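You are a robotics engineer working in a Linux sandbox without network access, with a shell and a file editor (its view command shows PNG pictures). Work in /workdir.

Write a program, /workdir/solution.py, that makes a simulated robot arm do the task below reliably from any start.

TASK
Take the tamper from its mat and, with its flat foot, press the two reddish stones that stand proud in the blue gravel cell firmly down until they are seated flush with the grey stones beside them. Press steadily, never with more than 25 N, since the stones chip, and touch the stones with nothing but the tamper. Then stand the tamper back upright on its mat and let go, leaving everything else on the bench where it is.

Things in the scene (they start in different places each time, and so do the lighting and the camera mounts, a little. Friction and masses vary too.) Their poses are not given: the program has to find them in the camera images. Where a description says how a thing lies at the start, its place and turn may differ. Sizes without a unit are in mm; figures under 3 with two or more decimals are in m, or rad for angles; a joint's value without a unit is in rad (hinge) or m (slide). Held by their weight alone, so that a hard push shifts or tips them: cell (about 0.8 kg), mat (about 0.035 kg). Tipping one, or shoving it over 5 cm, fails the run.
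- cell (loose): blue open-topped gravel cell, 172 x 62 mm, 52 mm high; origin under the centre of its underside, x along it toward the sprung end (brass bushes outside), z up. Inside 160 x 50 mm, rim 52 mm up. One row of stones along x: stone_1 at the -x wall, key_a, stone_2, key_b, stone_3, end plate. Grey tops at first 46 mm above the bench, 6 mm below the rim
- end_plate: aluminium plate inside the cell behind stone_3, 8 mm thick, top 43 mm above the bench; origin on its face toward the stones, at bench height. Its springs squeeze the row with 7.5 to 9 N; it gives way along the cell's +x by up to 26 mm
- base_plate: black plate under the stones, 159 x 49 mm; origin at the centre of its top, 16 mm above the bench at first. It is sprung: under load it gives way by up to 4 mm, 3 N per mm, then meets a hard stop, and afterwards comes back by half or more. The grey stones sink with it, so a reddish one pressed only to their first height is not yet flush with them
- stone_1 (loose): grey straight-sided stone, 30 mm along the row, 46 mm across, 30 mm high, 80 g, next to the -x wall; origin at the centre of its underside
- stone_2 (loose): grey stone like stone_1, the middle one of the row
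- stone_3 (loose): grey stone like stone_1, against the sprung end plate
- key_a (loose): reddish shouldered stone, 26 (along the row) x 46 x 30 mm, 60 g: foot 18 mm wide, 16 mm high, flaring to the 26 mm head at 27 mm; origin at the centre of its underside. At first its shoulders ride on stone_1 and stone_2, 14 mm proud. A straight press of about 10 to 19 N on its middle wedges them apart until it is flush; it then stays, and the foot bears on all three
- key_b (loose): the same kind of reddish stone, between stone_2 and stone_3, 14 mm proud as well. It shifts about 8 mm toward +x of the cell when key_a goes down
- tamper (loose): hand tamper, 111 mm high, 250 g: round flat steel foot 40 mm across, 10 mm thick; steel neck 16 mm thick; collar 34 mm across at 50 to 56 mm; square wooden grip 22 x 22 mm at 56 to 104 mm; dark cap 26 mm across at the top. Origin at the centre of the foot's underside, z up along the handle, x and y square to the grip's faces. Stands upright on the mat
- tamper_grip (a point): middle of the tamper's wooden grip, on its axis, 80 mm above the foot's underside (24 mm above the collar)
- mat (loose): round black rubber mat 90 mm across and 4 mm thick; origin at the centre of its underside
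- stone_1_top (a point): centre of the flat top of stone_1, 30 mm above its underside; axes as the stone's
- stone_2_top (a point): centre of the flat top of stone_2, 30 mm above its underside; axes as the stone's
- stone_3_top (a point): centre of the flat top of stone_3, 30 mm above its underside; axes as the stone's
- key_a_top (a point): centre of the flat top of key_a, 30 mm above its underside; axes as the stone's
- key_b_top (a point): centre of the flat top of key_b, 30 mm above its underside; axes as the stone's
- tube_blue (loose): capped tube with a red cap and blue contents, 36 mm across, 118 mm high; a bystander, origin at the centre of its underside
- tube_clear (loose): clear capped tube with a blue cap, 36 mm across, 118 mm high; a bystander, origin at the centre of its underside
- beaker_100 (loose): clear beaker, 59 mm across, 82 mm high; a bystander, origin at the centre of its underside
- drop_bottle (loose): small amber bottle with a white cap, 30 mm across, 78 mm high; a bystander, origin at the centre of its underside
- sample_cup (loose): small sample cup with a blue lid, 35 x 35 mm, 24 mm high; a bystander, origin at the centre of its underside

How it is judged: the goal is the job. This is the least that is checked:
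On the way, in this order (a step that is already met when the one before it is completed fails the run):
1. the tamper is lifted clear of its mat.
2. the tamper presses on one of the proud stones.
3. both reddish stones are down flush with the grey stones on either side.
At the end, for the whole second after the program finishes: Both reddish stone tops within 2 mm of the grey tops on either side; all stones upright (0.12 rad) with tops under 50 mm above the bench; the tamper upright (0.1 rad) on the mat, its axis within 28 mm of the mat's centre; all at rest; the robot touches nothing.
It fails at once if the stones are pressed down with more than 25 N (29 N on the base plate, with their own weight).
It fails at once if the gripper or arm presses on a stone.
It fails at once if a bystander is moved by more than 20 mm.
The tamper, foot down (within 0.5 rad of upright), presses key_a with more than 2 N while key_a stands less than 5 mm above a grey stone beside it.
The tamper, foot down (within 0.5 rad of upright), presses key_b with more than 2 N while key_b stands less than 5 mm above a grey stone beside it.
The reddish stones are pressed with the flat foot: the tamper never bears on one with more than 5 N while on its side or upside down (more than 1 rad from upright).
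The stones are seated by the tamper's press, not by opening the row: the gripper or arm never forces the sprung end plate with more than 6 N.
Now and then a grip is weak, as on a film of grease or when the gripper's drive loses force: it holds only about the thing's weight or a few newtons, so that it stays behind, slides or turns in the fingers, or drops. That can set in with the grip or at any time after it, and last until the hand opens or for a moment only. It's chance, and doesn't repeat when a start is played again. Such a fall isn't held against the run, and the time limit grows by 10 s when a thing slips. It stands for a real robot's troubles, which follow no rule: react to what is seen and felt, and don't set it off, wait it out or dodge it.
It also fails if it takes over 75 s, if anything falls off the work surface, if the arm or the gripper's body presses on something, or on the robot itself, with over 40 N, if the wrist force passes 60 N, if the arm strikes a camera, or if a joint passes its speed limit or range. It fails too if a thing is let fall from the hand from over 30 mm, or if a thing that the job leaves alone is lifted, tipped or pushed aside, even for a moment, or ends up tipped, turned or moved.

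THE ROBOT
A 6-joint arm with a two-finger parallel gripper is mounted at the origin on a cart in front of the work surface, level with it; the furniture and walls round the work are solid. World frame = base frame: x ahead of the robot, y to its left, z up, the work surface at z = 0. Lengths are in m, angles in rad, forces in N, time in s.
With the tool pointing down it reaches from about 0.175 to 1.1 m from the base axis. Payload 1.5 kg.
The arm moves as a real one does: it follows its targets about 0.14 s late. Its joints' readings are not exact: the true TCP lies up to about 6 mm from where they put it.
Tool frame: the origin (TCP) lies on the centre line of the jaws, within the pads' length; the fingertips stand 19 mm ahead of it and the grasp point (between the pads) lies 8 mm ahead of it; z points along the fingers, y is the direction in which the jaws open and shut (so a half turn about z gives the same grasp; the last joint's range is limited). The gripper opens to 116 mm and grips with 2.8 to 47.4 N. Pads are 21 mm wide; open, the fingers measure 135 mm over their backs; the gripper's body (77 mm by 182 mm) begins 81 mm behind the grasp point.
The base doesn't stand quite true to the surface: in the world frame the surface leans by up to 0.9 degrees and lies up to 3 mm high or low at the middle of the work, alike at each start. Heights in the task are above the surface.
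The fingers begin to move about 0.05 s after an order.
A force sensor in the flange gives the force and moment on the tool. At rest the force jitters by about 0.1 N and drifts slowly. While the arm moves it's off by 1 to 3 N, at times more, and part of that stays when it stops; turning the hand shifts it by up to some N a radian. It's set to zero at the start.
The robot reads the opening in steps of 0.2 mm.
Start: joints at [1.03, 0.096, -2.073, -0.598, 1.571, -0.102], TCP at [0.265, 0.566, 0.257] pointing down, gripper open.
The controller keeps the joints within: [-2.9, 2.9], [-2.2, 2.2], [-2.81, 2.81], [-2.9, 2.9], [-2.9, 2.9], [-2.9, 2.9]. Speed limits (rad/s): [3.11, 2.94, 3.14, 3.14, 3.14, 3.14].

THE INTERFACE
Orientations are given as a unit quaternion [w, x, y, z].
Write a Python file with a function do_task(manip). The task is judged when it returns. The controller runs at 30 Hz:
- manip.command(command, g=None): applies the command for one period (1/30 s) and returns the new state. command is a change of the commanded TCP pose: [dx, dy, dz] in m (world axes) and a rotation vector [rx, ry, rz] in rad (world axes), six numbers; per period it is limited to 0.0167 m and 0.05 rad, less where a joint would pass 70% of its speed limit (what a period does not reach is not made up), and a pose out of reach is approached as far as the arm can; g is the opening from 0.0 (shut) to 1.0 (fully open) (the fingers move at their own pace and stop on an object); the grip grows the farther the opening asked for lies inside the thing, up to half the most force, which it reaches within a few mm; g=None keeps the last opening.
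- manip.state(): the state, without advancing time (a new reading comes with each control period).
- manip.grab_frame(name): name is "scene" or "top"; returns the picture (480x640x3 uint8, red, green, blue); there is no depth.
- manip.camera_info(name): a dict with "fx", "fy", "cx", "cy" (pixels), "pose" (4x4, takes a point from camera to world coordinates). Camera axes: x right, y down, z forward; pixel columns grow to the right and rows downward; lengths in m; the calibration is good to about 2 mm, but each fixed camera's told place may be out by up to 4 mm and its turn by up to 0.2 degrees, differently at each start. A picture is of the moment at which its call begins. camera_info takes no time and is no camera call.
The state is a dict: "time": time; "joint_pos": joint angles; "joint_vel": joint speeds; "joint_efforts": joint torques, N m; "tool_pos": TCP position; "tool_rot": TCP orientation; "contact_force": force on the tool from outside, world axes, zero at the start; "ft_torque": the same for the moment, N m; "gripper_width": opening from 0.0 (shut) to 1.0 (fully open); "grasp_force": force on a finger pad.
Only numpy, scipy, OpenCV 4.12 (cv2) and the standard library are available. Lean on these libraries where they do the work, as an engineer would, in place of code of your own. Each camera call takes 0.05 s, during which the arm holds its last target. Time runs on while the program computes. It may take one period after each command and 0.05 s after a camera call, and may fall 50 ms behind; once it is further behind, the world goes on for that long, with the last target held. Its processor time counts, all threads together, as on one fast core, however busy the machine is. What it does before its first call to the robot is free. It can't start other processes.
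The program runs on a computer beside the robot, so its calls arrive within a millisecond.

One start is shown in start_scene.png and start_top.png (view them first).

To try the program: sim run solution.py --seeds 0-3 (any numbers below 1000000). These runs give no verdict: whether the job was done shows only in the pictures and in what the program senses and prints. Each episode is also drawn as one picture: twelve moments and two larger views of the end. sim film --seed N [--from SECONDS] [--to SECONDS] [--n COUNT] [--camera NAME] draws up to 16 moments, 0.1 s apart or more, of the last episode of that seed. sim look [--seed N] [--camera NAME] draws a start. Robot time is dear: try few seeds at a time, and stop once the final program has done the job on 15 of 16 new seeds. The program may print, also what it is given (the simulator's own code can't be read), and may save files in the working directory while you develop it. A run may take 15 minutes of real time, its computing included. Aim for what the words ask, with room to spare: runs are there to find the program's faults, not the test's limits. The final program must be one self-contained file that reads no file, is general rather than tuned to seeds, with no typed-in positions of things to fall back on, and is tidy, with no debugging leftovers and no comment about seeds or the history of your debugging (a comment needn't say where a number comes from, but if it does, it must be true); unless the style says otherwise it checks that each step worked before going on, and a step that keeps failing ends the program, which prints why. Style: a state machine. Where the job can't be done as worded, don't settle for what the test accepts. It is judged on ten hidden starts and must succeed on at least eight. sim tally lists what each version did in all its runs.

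View /workdir/start_scene.png

View /workdir/start_top.png

```bash
cd /workdir; ls -la; sim --help; sim run --help; sim look --help; sim film --help; nproc; python3 -c "import cv2,scipy;print(cv2.__version__,scipy.__version__)"
```

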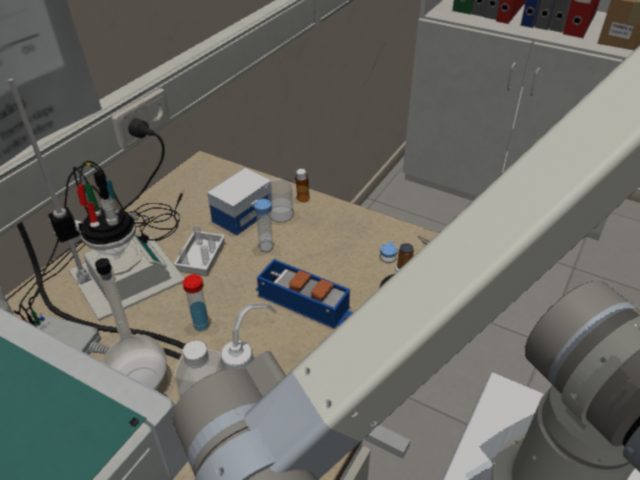

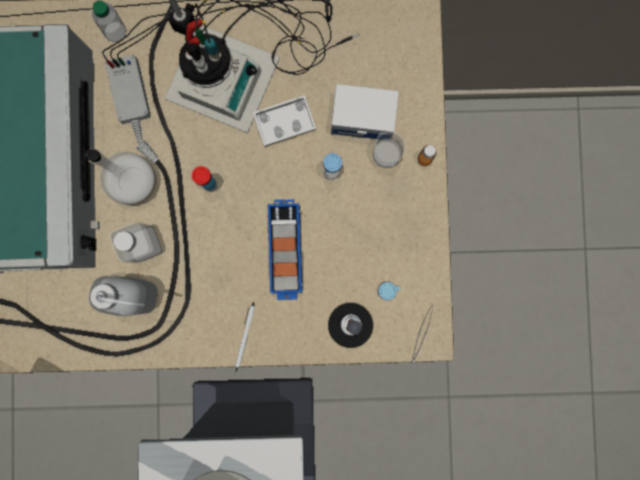

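```text
total 680
drwxr-xr-x  3 agent agent   4096 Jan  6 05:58 .
drwxr-xr-x 23 root  root    4096 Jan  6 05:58 ..
drwxr-xr-x  2 agent agent   4096 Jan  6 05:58 pics
-rw-r--r--  1 agent agent 361235 Jan  1  1970 start_scene.png
-rw-r--r--  1 agent agent 315662 Jan  1  1970 start_top.png
usage: sim [-h] {run,look,film,tally} ...

positional arguments:
  {run,look,film,tally}

options:
  -h, --help            show this help message and exit
usage: sim run [-h] [--seeds SEEDS] [--film] program

positional arguments:
  program

options:
  -h, --help     show this help message and exit
  --seeds SEEDS
  --film
usage: sim look [-h] [--seed SEED] [--camera CAMERA]

options:
  -h, --help       show this help message and exit
  --seed SEED
  --camera CAMERA
usage: sim film [-h] [--seed SEED] [--from START] [--to STOP] [--n N]
                [--camera CAMERA]

options:
  -h, --help       show this help message and exit
  --seed SEED
  --from START
  --to STOP
  --n N
  --camera CAMERA
4
4.12.0 1.16.1
```

```bash
cd /workdir; mkdir -p d; cat > probe.py <<'E'
import numpy as np, cv2, pickle, time, os
def do_task(m):
    o={}
    for c in ("top","scene"):
        o[c]=m.grab_frame(c); o[c+"_i"]=m.camera_info(c)
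    o['s']=m.state()
    n=len(os.listdir('/workdir/d'))
    print(n,o['top_i'],o['scene_i'],o['s'])
    pickle.dump(o,open('/workdir/d/%d_%d.pkl'%(n,os.getpid()),'wb'))
E
time sim run probe.py --seeds 0-3; ls d pics; sim look --seed 5 --camera top
```

```text
seed 0: ran (1.4 s)
  peaks (forces smoothed over 0.04 s; joint_speed as a share of its limit): {'wrist_N': 0.03, 'joint_speed': 0.0}
  printed:
    2 {'fx': 714.9831793474957, 'fy': 714.9831793474957, 'cx': 319.2353401113687, 'cy': 244.82309034000698, 'pose': array([[ 0.00415498, -0.99908187,  0.04263974,  0.47930181],
           [-0.99996254, -0.00447486, -0.00740909, -0.16992017],
           [ 0.0075931 , -0.04260735, -0.99906304,  1.39032489],
           [ 0.        ,  0.        ,  0.        ,  1.        ]])} {'fx': 605.5087090760526, 'fy': 605.5087090760526, 'cx': 325.31942865404505, 'cy': 245.48902893640616, 'pose': array([[-0.8740707 , -0.31579418,  0.36915369,  0.08566724],
           [-0.48572702,  0.58116359, -0.65293043,  0.52999327],
           [-0.00834706, -0.75001528, -0.66136783,  0.82318706],
           [ 0.        ,  0.        ,  0.        ,  1.        ]])} {'time': 0.1, 'joint_pos': array([ 1.03051334,  0.09600629, -2.07383073, -0.59747936,  1.57080776,
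           -0.10249493]), 'joint_vel': array([ 0.00022947, -0.00075631,  0.00127616, -0.00025249,  0.00059883,
            0.00063969]), 'joint_efforts': array([-1.66243900e-01, -2.91287799e+01,  2.12443268e+01, -2.36922932e+00,
            5.82991328e-04,  3.12837294e-03]), 'tool_pos': array([0.26475348, 0.56566372, 0.25668991]), 'tool_rot': array([ 3.44268103e-04,  8.43782053e-01,  5.36685418e-01, -7.00682140e-04]), 'contact_force': array([-0.00765998, -0.13580571,  0.05244246]), 'ft_torque': array([-0.00345672, -0.00463574, -0.00423054]), 'grasp_force': 0.0, 'gripper_width': 0.9992932253059819}
seed 1: ran (1.4 s)
  peaks (forces smoothed over 0.04 s; joint_speed as a share of its limit): {'wrist_N': 0.03, 'joint_speed': 0.0}
  printed:
    0 {'fx': 714.9831793474957, 'fy': 714.9831793474957, 'cx': 319.2353401113687, 'cy': 244.82309034000698, 'pose': array([[-0.01929309, -0.99965399,  0.0178793 ,  0.48152521],
           [-0.99972251,  0.01904649, -0.01386148, -0.18138303],
           [ 0.01351614, -0.01814177, -0.99974406,  1.38747758],
           [ 0.        ,  0.        ,  0.        ,  1.        ]])} {'fx': 605.5087090760526, 'fy': 605.5087090760526, 'cx': 325.31942865404505, 'cy': 245.48902893640616, 'pose': array([[-0.84908146, -0.35555696,  0.3906916 ,  0.10101409],
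           [-0.52821119,  0.56118481, -0.63723194,  0.54782079],
           [ 0.00732206, -0.7474295 , -0.66430078,  0.82752348],
           [ 0.        ,  0.        ,  0.        ,  1.        ]])} {'time': 0.1, 'joint_pos': array([ 1.03049804,  0.0960063 , -2.07383307, -0.59745992,  1.57079268,
           -0.10249457]), 'joint_vel': array([ 0.00074335, -0.00035277,  0.00238392,  0.00109191,  0.00085998,
            0.00032708]), 'joint_efforts': array([-1.73721363e-01, -2.91230159e+01,  2.12441902e+01, -2.36055395e+00,
           -6.51932517e-03,  5.87934687e-03]), 'tool_pos': array([0.26476218, 0.56565324, 0.25668529]), 'tool_rot': array([ 3.55876623e-04,  8.43786246e-01,  5.36678810e-01, -7.07050344e-04]), 'contact_force': array([ 0.25127691, -0.02193068,  0.0566009 ]), 'ft_torque': array([ 0.00418099,  0.00947938, -0.00344398]), 'grasp_force': 0.0, 'gripper_width': 0.9992932253059819}
seed 2: ran (1.4 s)
  peaks (forces smoothed over 0.04 s; joint_speed as a share of its limit): {'wrist_N': 0.03, 'joint_speed': 0.0}
  printed:
    3 {'fx': 714.9831793474957, 'fy': 714.9831793474957, 'cx': 319.2353401113687, 'cy': 244.82309034000698, 'pose': array([[-0.02912788, -0.99879926,  0.03939047,  0.4662894 ],
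           [-0.99957264,  0.02900773, -0.00361853, -0.18779014],
           [ 0.00247155, -0.03947904, -0.99921734,  1.41429225],
           [ 0.        ,  0.        ,  0.        ,  1.        ]])} {'fx': 605.5087090760526, 'fy': 605.5087090760526, 'cx': 325.31942865404505, 'cy': 245.48902893640616, 'pose': array([[-0.85459449, -0.35382869,  0.38009672,  0.08174056],
           [-0.51913518,  0.56389763, -0.64227574,  0.52814569],
           [ 0.01291994, -0.74620689, -0.66558873,  0.83381   ],
           [ 0.        ,  0.        ,  0.        ,  1.        ]])} {'time': 0.1, 'joint_pos': array([ 1.03049338,  0.0959969 , -2.07382954, -0.59747312,  1.57081556,
           -0.10248147]), 'joint_vel': array([-1.35471412e-04,  8.58076699e-04, -3.56964329e-05, -1.69269106e-04,
            4.89460657e-04, -8.82993697e-04]), 'joint_efforts': array([-1.77808125e-01, -2.91137959e+01,  2.12354326e+01, -2.35345613e+00,
           -6.20582811e-03, -5.67332846e-03]), 'tool_pos': array([0.26476301, 0.5656589 , 0.25669538]), 'tool_rot': array([ 3.39806078e-04,  8.43791024e-01,  5.36671317e-01, -7.00488445e-04]), 'contact_force': array([ 0.08215618, -0.06127338, -0.20387628]), 'ft_torque': array([0.00104099, 0.00691177, 0.00364672]), 'grasp_force': 0.0, 'gripper_width': 0.9992932253059819}
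seed 3: ran (1.4 s)
  peaks (forces smoothed over 0.04 s; joint_speed as a share of its limit): {'wrist_N': 0.03, 'joint_speed': 0.0}
  printed:
    1 {'fx': 714.9831793474957, 'fy': 714.9831793474957, 'cx': 319.2353401113687, 'cy': 244.82309034000698, 'pose': array([[-0.0126091 , -0.99958627,  0.02585154,  0.48172896],
           [-0.99991834,  0.01255109, -0.0024051 , -0.18836927],
           [ 0.00207964, -0.02587976, -0.9996629 ,  1.40949241],
           [ 0.        ,  0.        ,  0.        ,  1.        ]])} {'fx': 605.5087090760526, 'fy': 605.5087090760526, 'cx': 325.31942865404505, 'cy': 245.48902893640616, 'pose': array([[-0.84598484, -0.37215313,  0.38185299,  0.09067994],
           [-0.53247586,  0.55215867, -0.64155301,  0.53939451],
           [ 0.02791252, -0.74607162, -0.66528042,  0.83777957],
           [ 0.        ,  0.        ,  0.        ,  1.        ]])} {'time': 0.1, 'joint_pos': array([ 1.03050221,  0.09601147, -2.07383772, -0.59746857,  1.57080479,
           -0.10249309]), 'joint_vel': array([-0.00020002, -0.00053452, -0.00043409, -0.000182  ,  0.00165516,
            0.00042109]), 'joint_efforts': array([-1.71376310e-01, -2.91309378e+01,  2.12417674e+01, -2.36779407e+00,
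           -1.16408083e-02,  7.15483252e-04]), 'tool_pos': array([0.26475722, 0.56565524, 0.25668085]), 'tool_rot': array([ 3.50730069e-04,  8.43785526e-01,  5.36679940e-01, -7.10285299e-04]), 'contact_force': array([-0.10372234,  0.00807455, -0.08029746]), 'ft_torque': array([-0.00320536,  0.00389439,  0.01178501]), 'grasp_force': 0.0, 'gripper_width': 0.9992932253059819}
4 run
d:
0_899.pkl
1_904.pkl
2_898.pkl
3_903.pkl

pics:
picture: /workdir/pics/look_1.png

real	0m22.085s
user	0m0.047s
sys	0m0.008s
```

```bash
cd /workdir; cat > mont.py <<'E'
import pickle,glob,cv2,numpy as np
r=[]
for f in sorted(glob.glob('d/*.pkl')):
    o=pickle.load(open(f,'rb')); r.append(np.hstack([o['top'],o['scene']]))
cv2.imwrite('m.png',np.vstack(r)[...,::-1])
E
python3 mont.py; ls pics
```

View /workdir/m.png

```text
look_1.png
```

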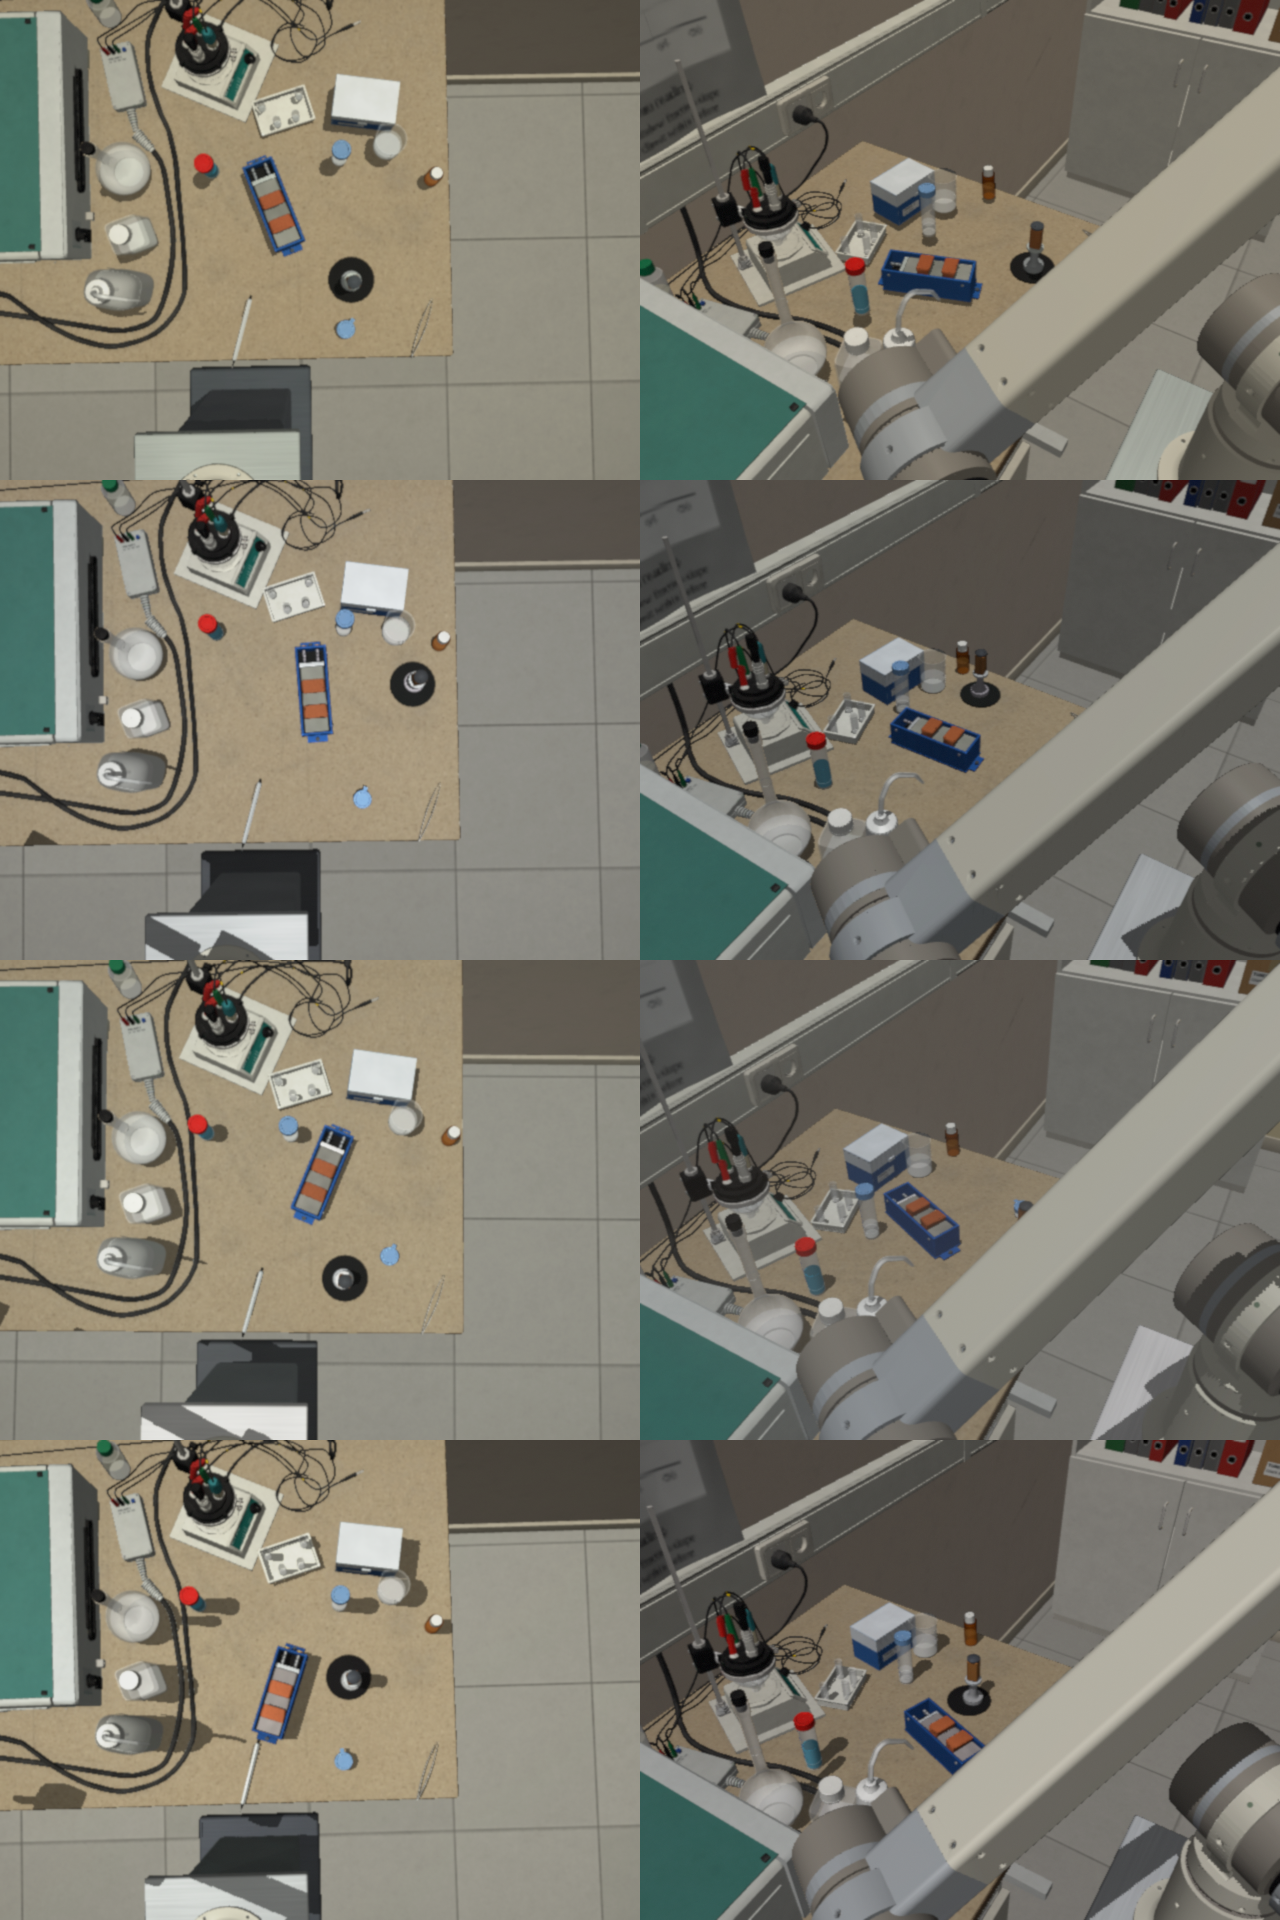

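```bash
cd /workdir; cat > mont.py <<'E'
import pickle,glob,cv2,numpy as np
r=[]
P=[((351,279),(393,252),(274,205),(290,275)),((412,204),(340,198),(313,210),(296,258)),((345,318),(380,250),(322,212),(282,260)),((348,237),(330,245),(282,252),(305,295))]
def cr(im,c,h): return cv2.resize(im[c[1]-h:c[1]+h,c[0]-h:c[0]+h],(400,400),interpolation=cv2.INTER_CUBIC)
for f,p in zip(sorted(glob.glob('d/*.pkl')),P):
    o=pickle.load(open(f,'rb')); r.append(np.hstack([cr(o['top'],p[0],28),cr(o['scene'],p[1],36),cr(o['top'],p[2],56),cr(o['scene'],p[3],56)]))
cv2.imwrite('m.png',np.vstack(r)[...,::-1])
E
python3 mont.py
```

View /workdir/m.png

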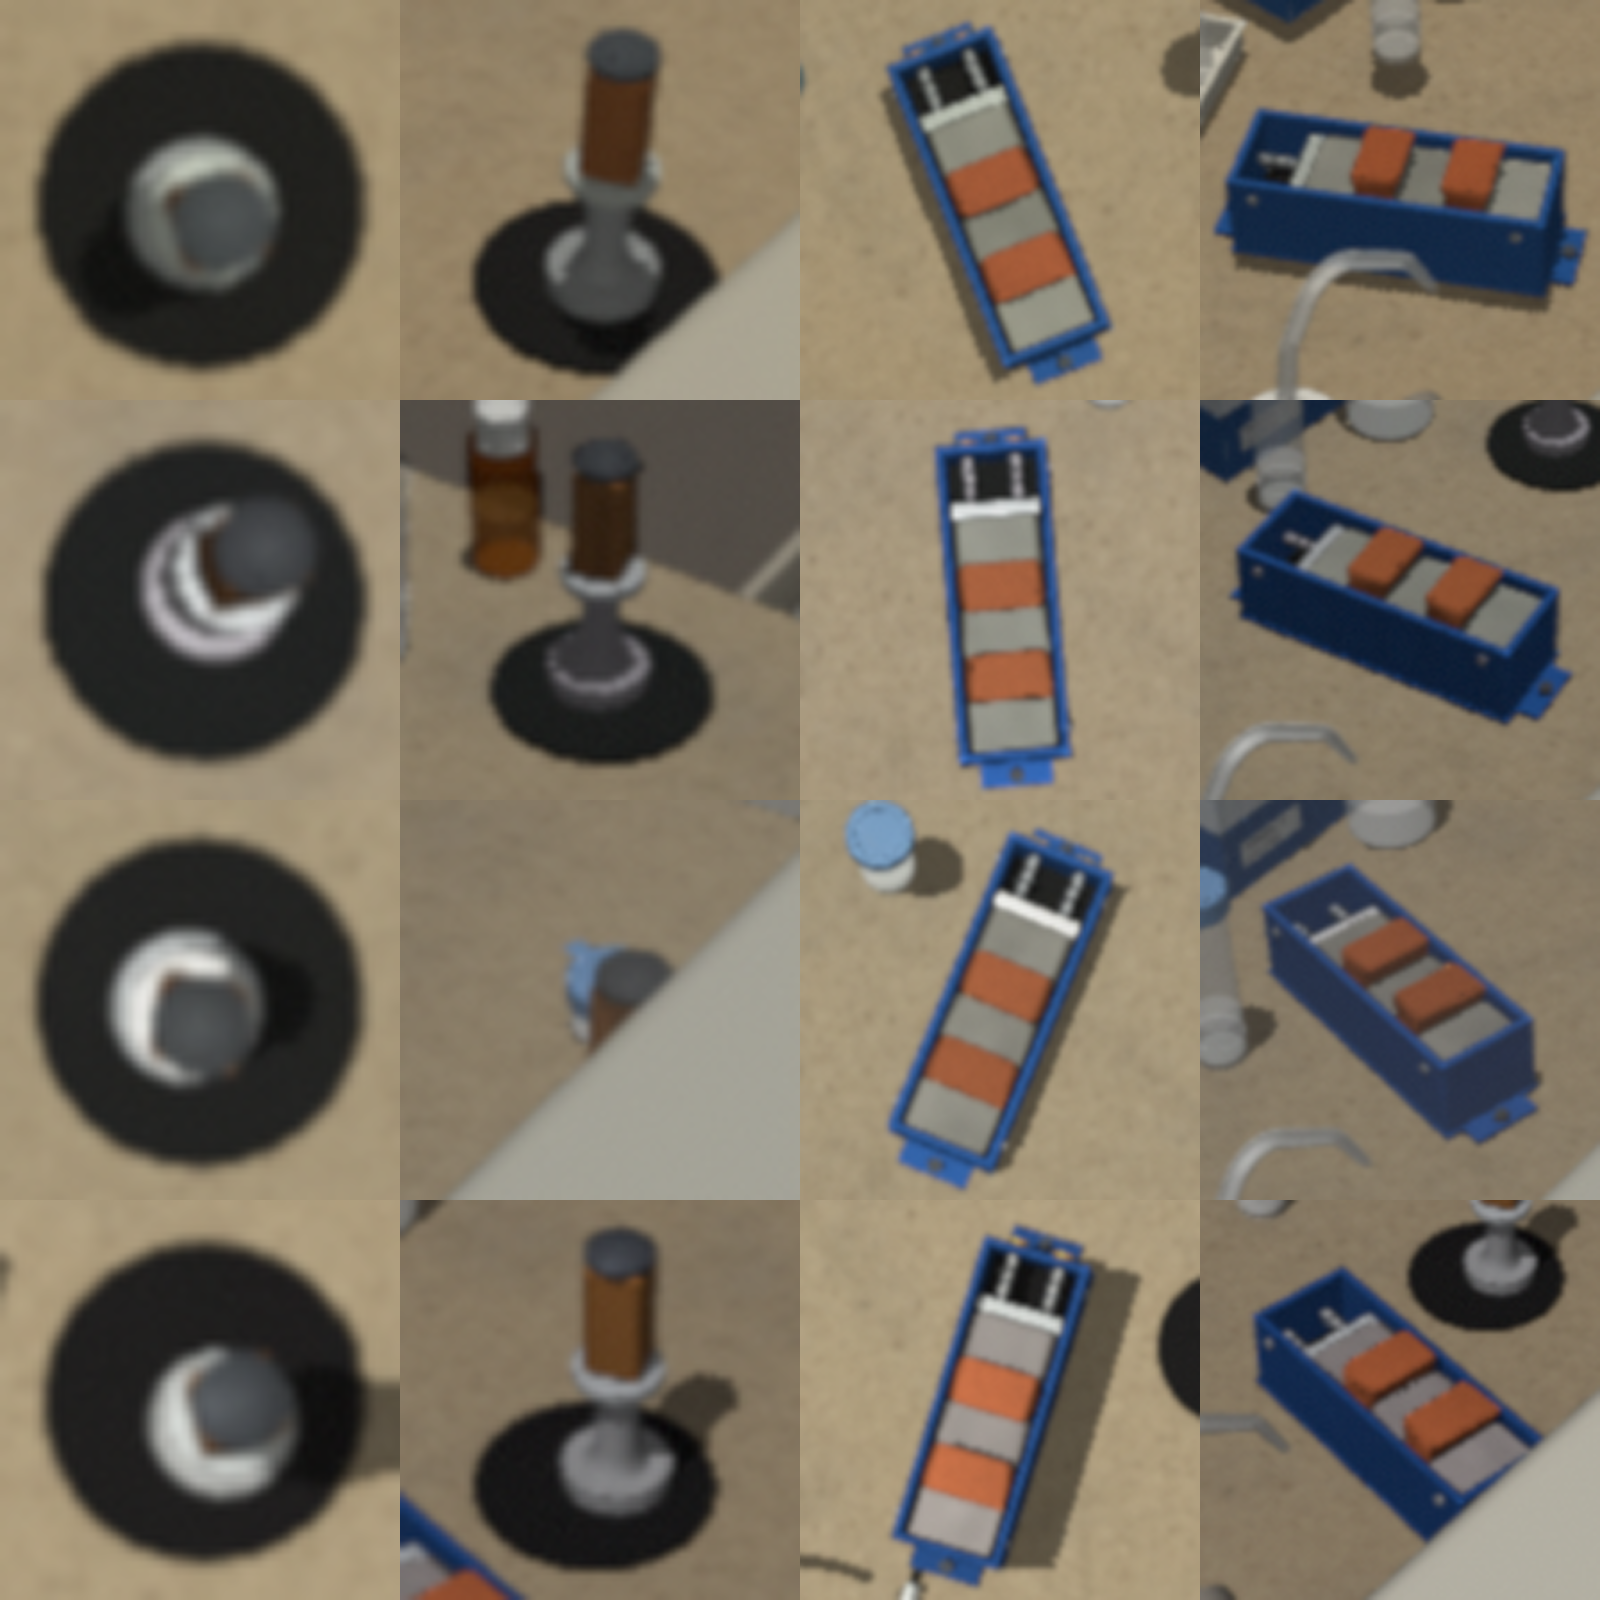

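```bash
cd /workdir; cat > vis.py <<'E'
import cv2
import numpy as np
from scipy.optimize import least_squares
from scipy.spatial.transform import Rotation

cv2.setNumThreads(1)
MM = 1e-3

class View:
    def __init__(self, image, info):
        self.image = image
        self.hsv = cv2.cvtColor(image, cv2.COLOR_RGB2HSV)
        pose = np.asarray(info["pose"])
        self.rot, self.eye = pose[:3, :3], pose[:3, 3]
        self.focal = np.array([info["fx"], info["fy"]])
        self.centre = np.array([info["cx"], info["cy"]])
    def project(self, points):
        local = (np.asarray(points) - self.eye) @ self.rot
        return local[..., :2] / local[..., 2:] * self.focal + self.centre
    def unproject(self, pixels, height):
        flat = (np.asarray(pixels, float) - self.centre) / self.focal
        rays = np.concatenate([flat, np.ones_like(flat[..., :1])], -1) @ self.rot.T
        return self.eye + rays * (height - self.eye[2]) / rays[..., 2:]

def ring(d, z, n=20):
    a = np.arange(n) * 2 * np.pi / n
    r = d / 2 / np.sqrt(np.sinc(2 / n))
    return np.c_[r * np.cos(a), r * np.sin(a), np.full(n, z)] * MM
def drum(d, z0, z1, d1=None):
    return np.vstack([ring(d, z0), ring(d1 or d, z1)])
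def box(x0,x1,y0,y1,z0,z1):
    return np.array([[x,y,z] for x in (x0,x1) for y in (y0,y1) for z in (z0,z1)])*MM
def place(points, origin, yaw=0.):
    c,s=np.cos(yaw),np.sin(yaw)
    return points@np.array([[c,s,0],[-s,c,0],[0,0,1]])+origin

def tamper_parts(view, origin, yaw):
    parts=[drum(40,0,10),ring(40,10),drum(30,10,20,16),drum(16,18,50),drum(34,50,56),ring(34,56)]
    parts=[p+origin for p in parts]
    for k in range(4):
        a=yaw+k*np.pi/2
        if (view.eye-origin)[:2]@[np.cos(a),np.sin(a)]>11*MM:
            parts.append(place(box(11,11,-11,11,56,104),origin,a))
    parts.append(place(box(-11,11,-11,11,104,104),origin,yaw))
    parts+= [drum(26,104,110)+origin, ring(22,111)+origin]
    return parts

class Patch:
    def __init__(self, view, points, margin=4):
        self.view=view
        px=view.project(points)
        lo=np.maximum(np.floor(px.min(0)-margin),0).astype(int); hi=np.minimum(np.ceil(px.max(0)+margin),[640,480]).astype(int)
        self.pixels=view.image[lo[1]:hi[1],lo[0]:hi[0]].astype(np.float32)
        self.shape=self.pixels.shape[:2]; self.lo=lo
        v,u=np.indices(self.shape)
        self.grid=np.stack([u.ravel(),v.ravel(),np.ones(u.size)]).astype(np.float32)
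        self.keep=self.depth(points)>-margin
        self.seen=self.pixels.reshape(-1,3)[self.keep]
    def depth(self, points):
        hull=cv2.convexHull((self.view.project(points)-self.lo).astype(np.float32))[:,0]
        e=np.roll(hull,-1,0)-hull
        n=np.c_[-e[:,1],e[:,0]]/(np.linalg.norm(e,axis=1,keepdims=True)+1e-9)
        return (np.c_[n,-(n*hull).sum(1)]@self.grid).min(0)
    def weights(self, parts):
        free=np.ones(self.grid.shape[1],np.float32); w=[]
        for p in reversed(parts):
            c=np.clip(self.depth(p)+.5,0,1)*free
            free=free-c; w.append(c)
        w=np.stack(w+[free],-1).reshape(*self.shape,-1)
        return cv2.GaussianBlur(w,(5,5),BLUR).reshape(-1,len(parts)+1)
    def misfit(self, parts):
        w=self.weights(parts)[self.keep].astype(float)
        self.col=np.linalg.solve(w.T@w+.02*np.eye(w.shape[1]),w.T@(self.seen-80))+80
        return (w@self.col-self.seen).ravel()
    def show(self,parts):
        self.misfit(parts)
        r=(self.weights(parts)@self.col).reshape(*self.shape,3)
        return np.hstack([cv2.resize(np.clip(a,0,255).astype(np.uint8),(300,300),interpolation=cv2.INTER_CUBIC) for a in (self.pixels,r)])
BLUR=.75
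def fit(fn,start,scale,n=15):
    start=np.asarray(start,float); scale=np.asarray(scale)
    r=least_squares(lambda p:fn(start+(p-100)*scale),np.full(len(start),100.),diff_step=1e-3,max_nfev=n,xtol=2e-4,ftol=1e-3)
    return start+(r.x-100)*scale,np.sqrt(np.mean(r.fun**2))

def find_mat(top):
    v=top.hsv[...,2]
    dark=(v<.4*np.median(v)).astype(np.uint8)
    best=None
    for c in cv2.findContours(dark,cv2.RETR_LIST,cv2.CHAIN_APPROX_NONE)[0]:
        if len(c)<60: continue
        w=top.unproject(cv2.convexHull(c)[:,0],4*MM)[:,:2].astype(np.float32)*1000
        ctr,r=cv2.minEnclosingCircle(w)
        e=abs(r/45-1)+abs(cv2.contourArea(w)/(np.pi*r*r)-1)
        if best is None or e<best[0]: best=(e,np.array(ctr)*MM)
    return best
def find_tamper(top,mat):
    disc=lambda m:drum(90,0,4)+[*m,0]
    patch=Patch(top,disc(mat))
    ins=patch.depth(ring(76,4)+[*mat,0])>0
    g=patch.pixels.max(2).ravel(); b=ins&(g>np.median(g[ins])+25)
    xy=top.unproject(patch.grid[:2,b].mean(1)+patch.lo,.04)[:2]
    model=lambda p:[disc(p[3:5])]+tamper_parts(top,np.r_[p[:2],4*MM],p[2])
    res=[fit(lambda p:patch.misfit(model(p)),[*xy,y,*mat],[MM,MM,.1,MM,MM]) for y in np.radians([0,30,60])]
    res.sort(key=lambda r:r[1])
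    return res,patch,model
def find_keys(top):
    h,s,v=cv2.split(top.hsv)
    red=((h>=4)&(h<=14)&(s>125)&(v>70)).astype(np.uint8)
    n,lab,st,ce=cv2.connectedComponentsWithStats(red)
    return [top.unproject(ce[i],.06) for i in range(1,n) if 220<st[i,4]<450]
E
cat > t1.py <<'E'
from vis import *
import pickle,glob,time
rows=[]
for f in sorted(glob.glob('d/*.pkl')):
    o=pickle.load(open(f,'rb')); top=View(o['top'],o['top_i']); sc=View(o['scene'],o['scene_i'])
    t=time.process_time()
    e,mat=find_mat(top); res,patch,model=find_tamper(top,mat)
    print(e,time.process_time()-t,find_keys(top))
    for p,c in res: print('  ',(p[[0,1,3,4]]*1e3).round(1),np.degrees(p[2])%90,c)
    p=res[0][0]
    m2=lambda q:[drum(90,0,4)+[*(p[3:5]+q[:2]-p[:2]),0]]+tamper_parts(sc,np.r_[q[:2],4*MM],q[2])
    pa=Patch(sc,drum(44,0,115)+[*p[:2],0],6)
    r2=sorted([fit(lambda q:pa.misfit(m2(q)),[*p[:2],y],[MM,MM,.1],25) for y in np.radians([0,30,60])],key=lambda r:r[1])
    for q,c in r2: print('   sc',(q[:2]*1e3).round(1),np.degrees(q[2])%90,c)
    rows.append(np.hstack([patch.show(model(p)),pa.show(m2(r2[0][0]))]))
cv2.imwrite('m.png',np.vstack(rows)[...,::-1])
E
python3 t1.py
```

View /workdir/m.png

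```text
0.07802275660091729 0.406254621 [array([ 0.59116313, -0.11258756,  0.06      ]), array([ 0.54664411, -0.12957785,  0.06      ])]
   [ 438.3 -259.   438.3 -260.1] 1.3522874355241892 9.736407627568356
   [ 438.5 -258.8  438.3 -260.1] 25.89058000469042 9.84511263167466
   [ 437.9 -259.   438.3 -260.1] 60.78182504947204 10.722034216761555
   sc [ 440.1 -258.3] 28.208924109688592 17.632519237460087
   sc [ 440.1 -258.3] 28.39775140478137 17.63524484848217
   sc [ 440.  -258.6] 20.18186120087355 17.653485631131385
0.08304105481092305 0.7344067760000001 [array([ 0.59096914, -0.18047541,  0.06      ]), array([ 0.54328283, -0.18404365,  0.06      ])]
   [ 600.4 -377.7  596.8 -376. ] 11.292451031142656 8.262554180489024
   [ 600.4 -377.7  596.8 -376. ] 11.159530258673286 8.263695320727319
   [ 600.5 -377.8  596.8 -376. ] 22.292982257539553 9.01332391560028
   sc [ 603.3 -375. ] 15.877064771328238 16.663596293432633
   sc [ 603.3 -374.8] 36.63420424841886 17.320108737567026
   sc [ 603.3 -375. ] 78.28416589860534 17.608557440011186
0.08072636733387428 0.6425985049999996 [array([ 0.60562303, -0.18733369,  0.06      ]), array([ 0.5609916 , -0.16943584,  0.06      ])]
   [ 397.1 -224.5  397.3 -229.6] 80.3592869089811 9.414242659156914
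   [ 397.1 -224.5  397.3 -229.6] 80.26084657324384 9.444134513863212
   [ 397.8 -224.3  397.3 -229.6] 34.57422076109616 11.211299952484445
   sc [ 390.3 -223.2] 58.597951060998646 13.936504559365067
   sc [ 390.2 -221.8] 54.122338252710406 13.99590688390257
   sc [ 390.5 -222.8] 63.813277963043596 14.006674749980457
0.08466589101623134 0.5879436679999994 [array([ 0.51508439, -0.11810625,  0.06      ]), array([ 0.46955245, -0.10314665,  0.06      ])]
   [ 529.7 -254.   536.1 -251.1] 5.294828741770829 13.393587376415104
   [ 529.7 -254.   536.1 -251.1] 5.187373671859457 13.39398669629715
   [ 529.5 -253.9  536.1 -251.1] 66.24033120247734 13.886062683333327
   sc [ 522.2 -244.9] 18.371405966589702 16.21590223855428
   sc [ 522.2 -244.8] 43.48409628892773 16.37780523599745
   sc [ 522.1 -244.8] 33.47196893360972 16.53098421057696
```

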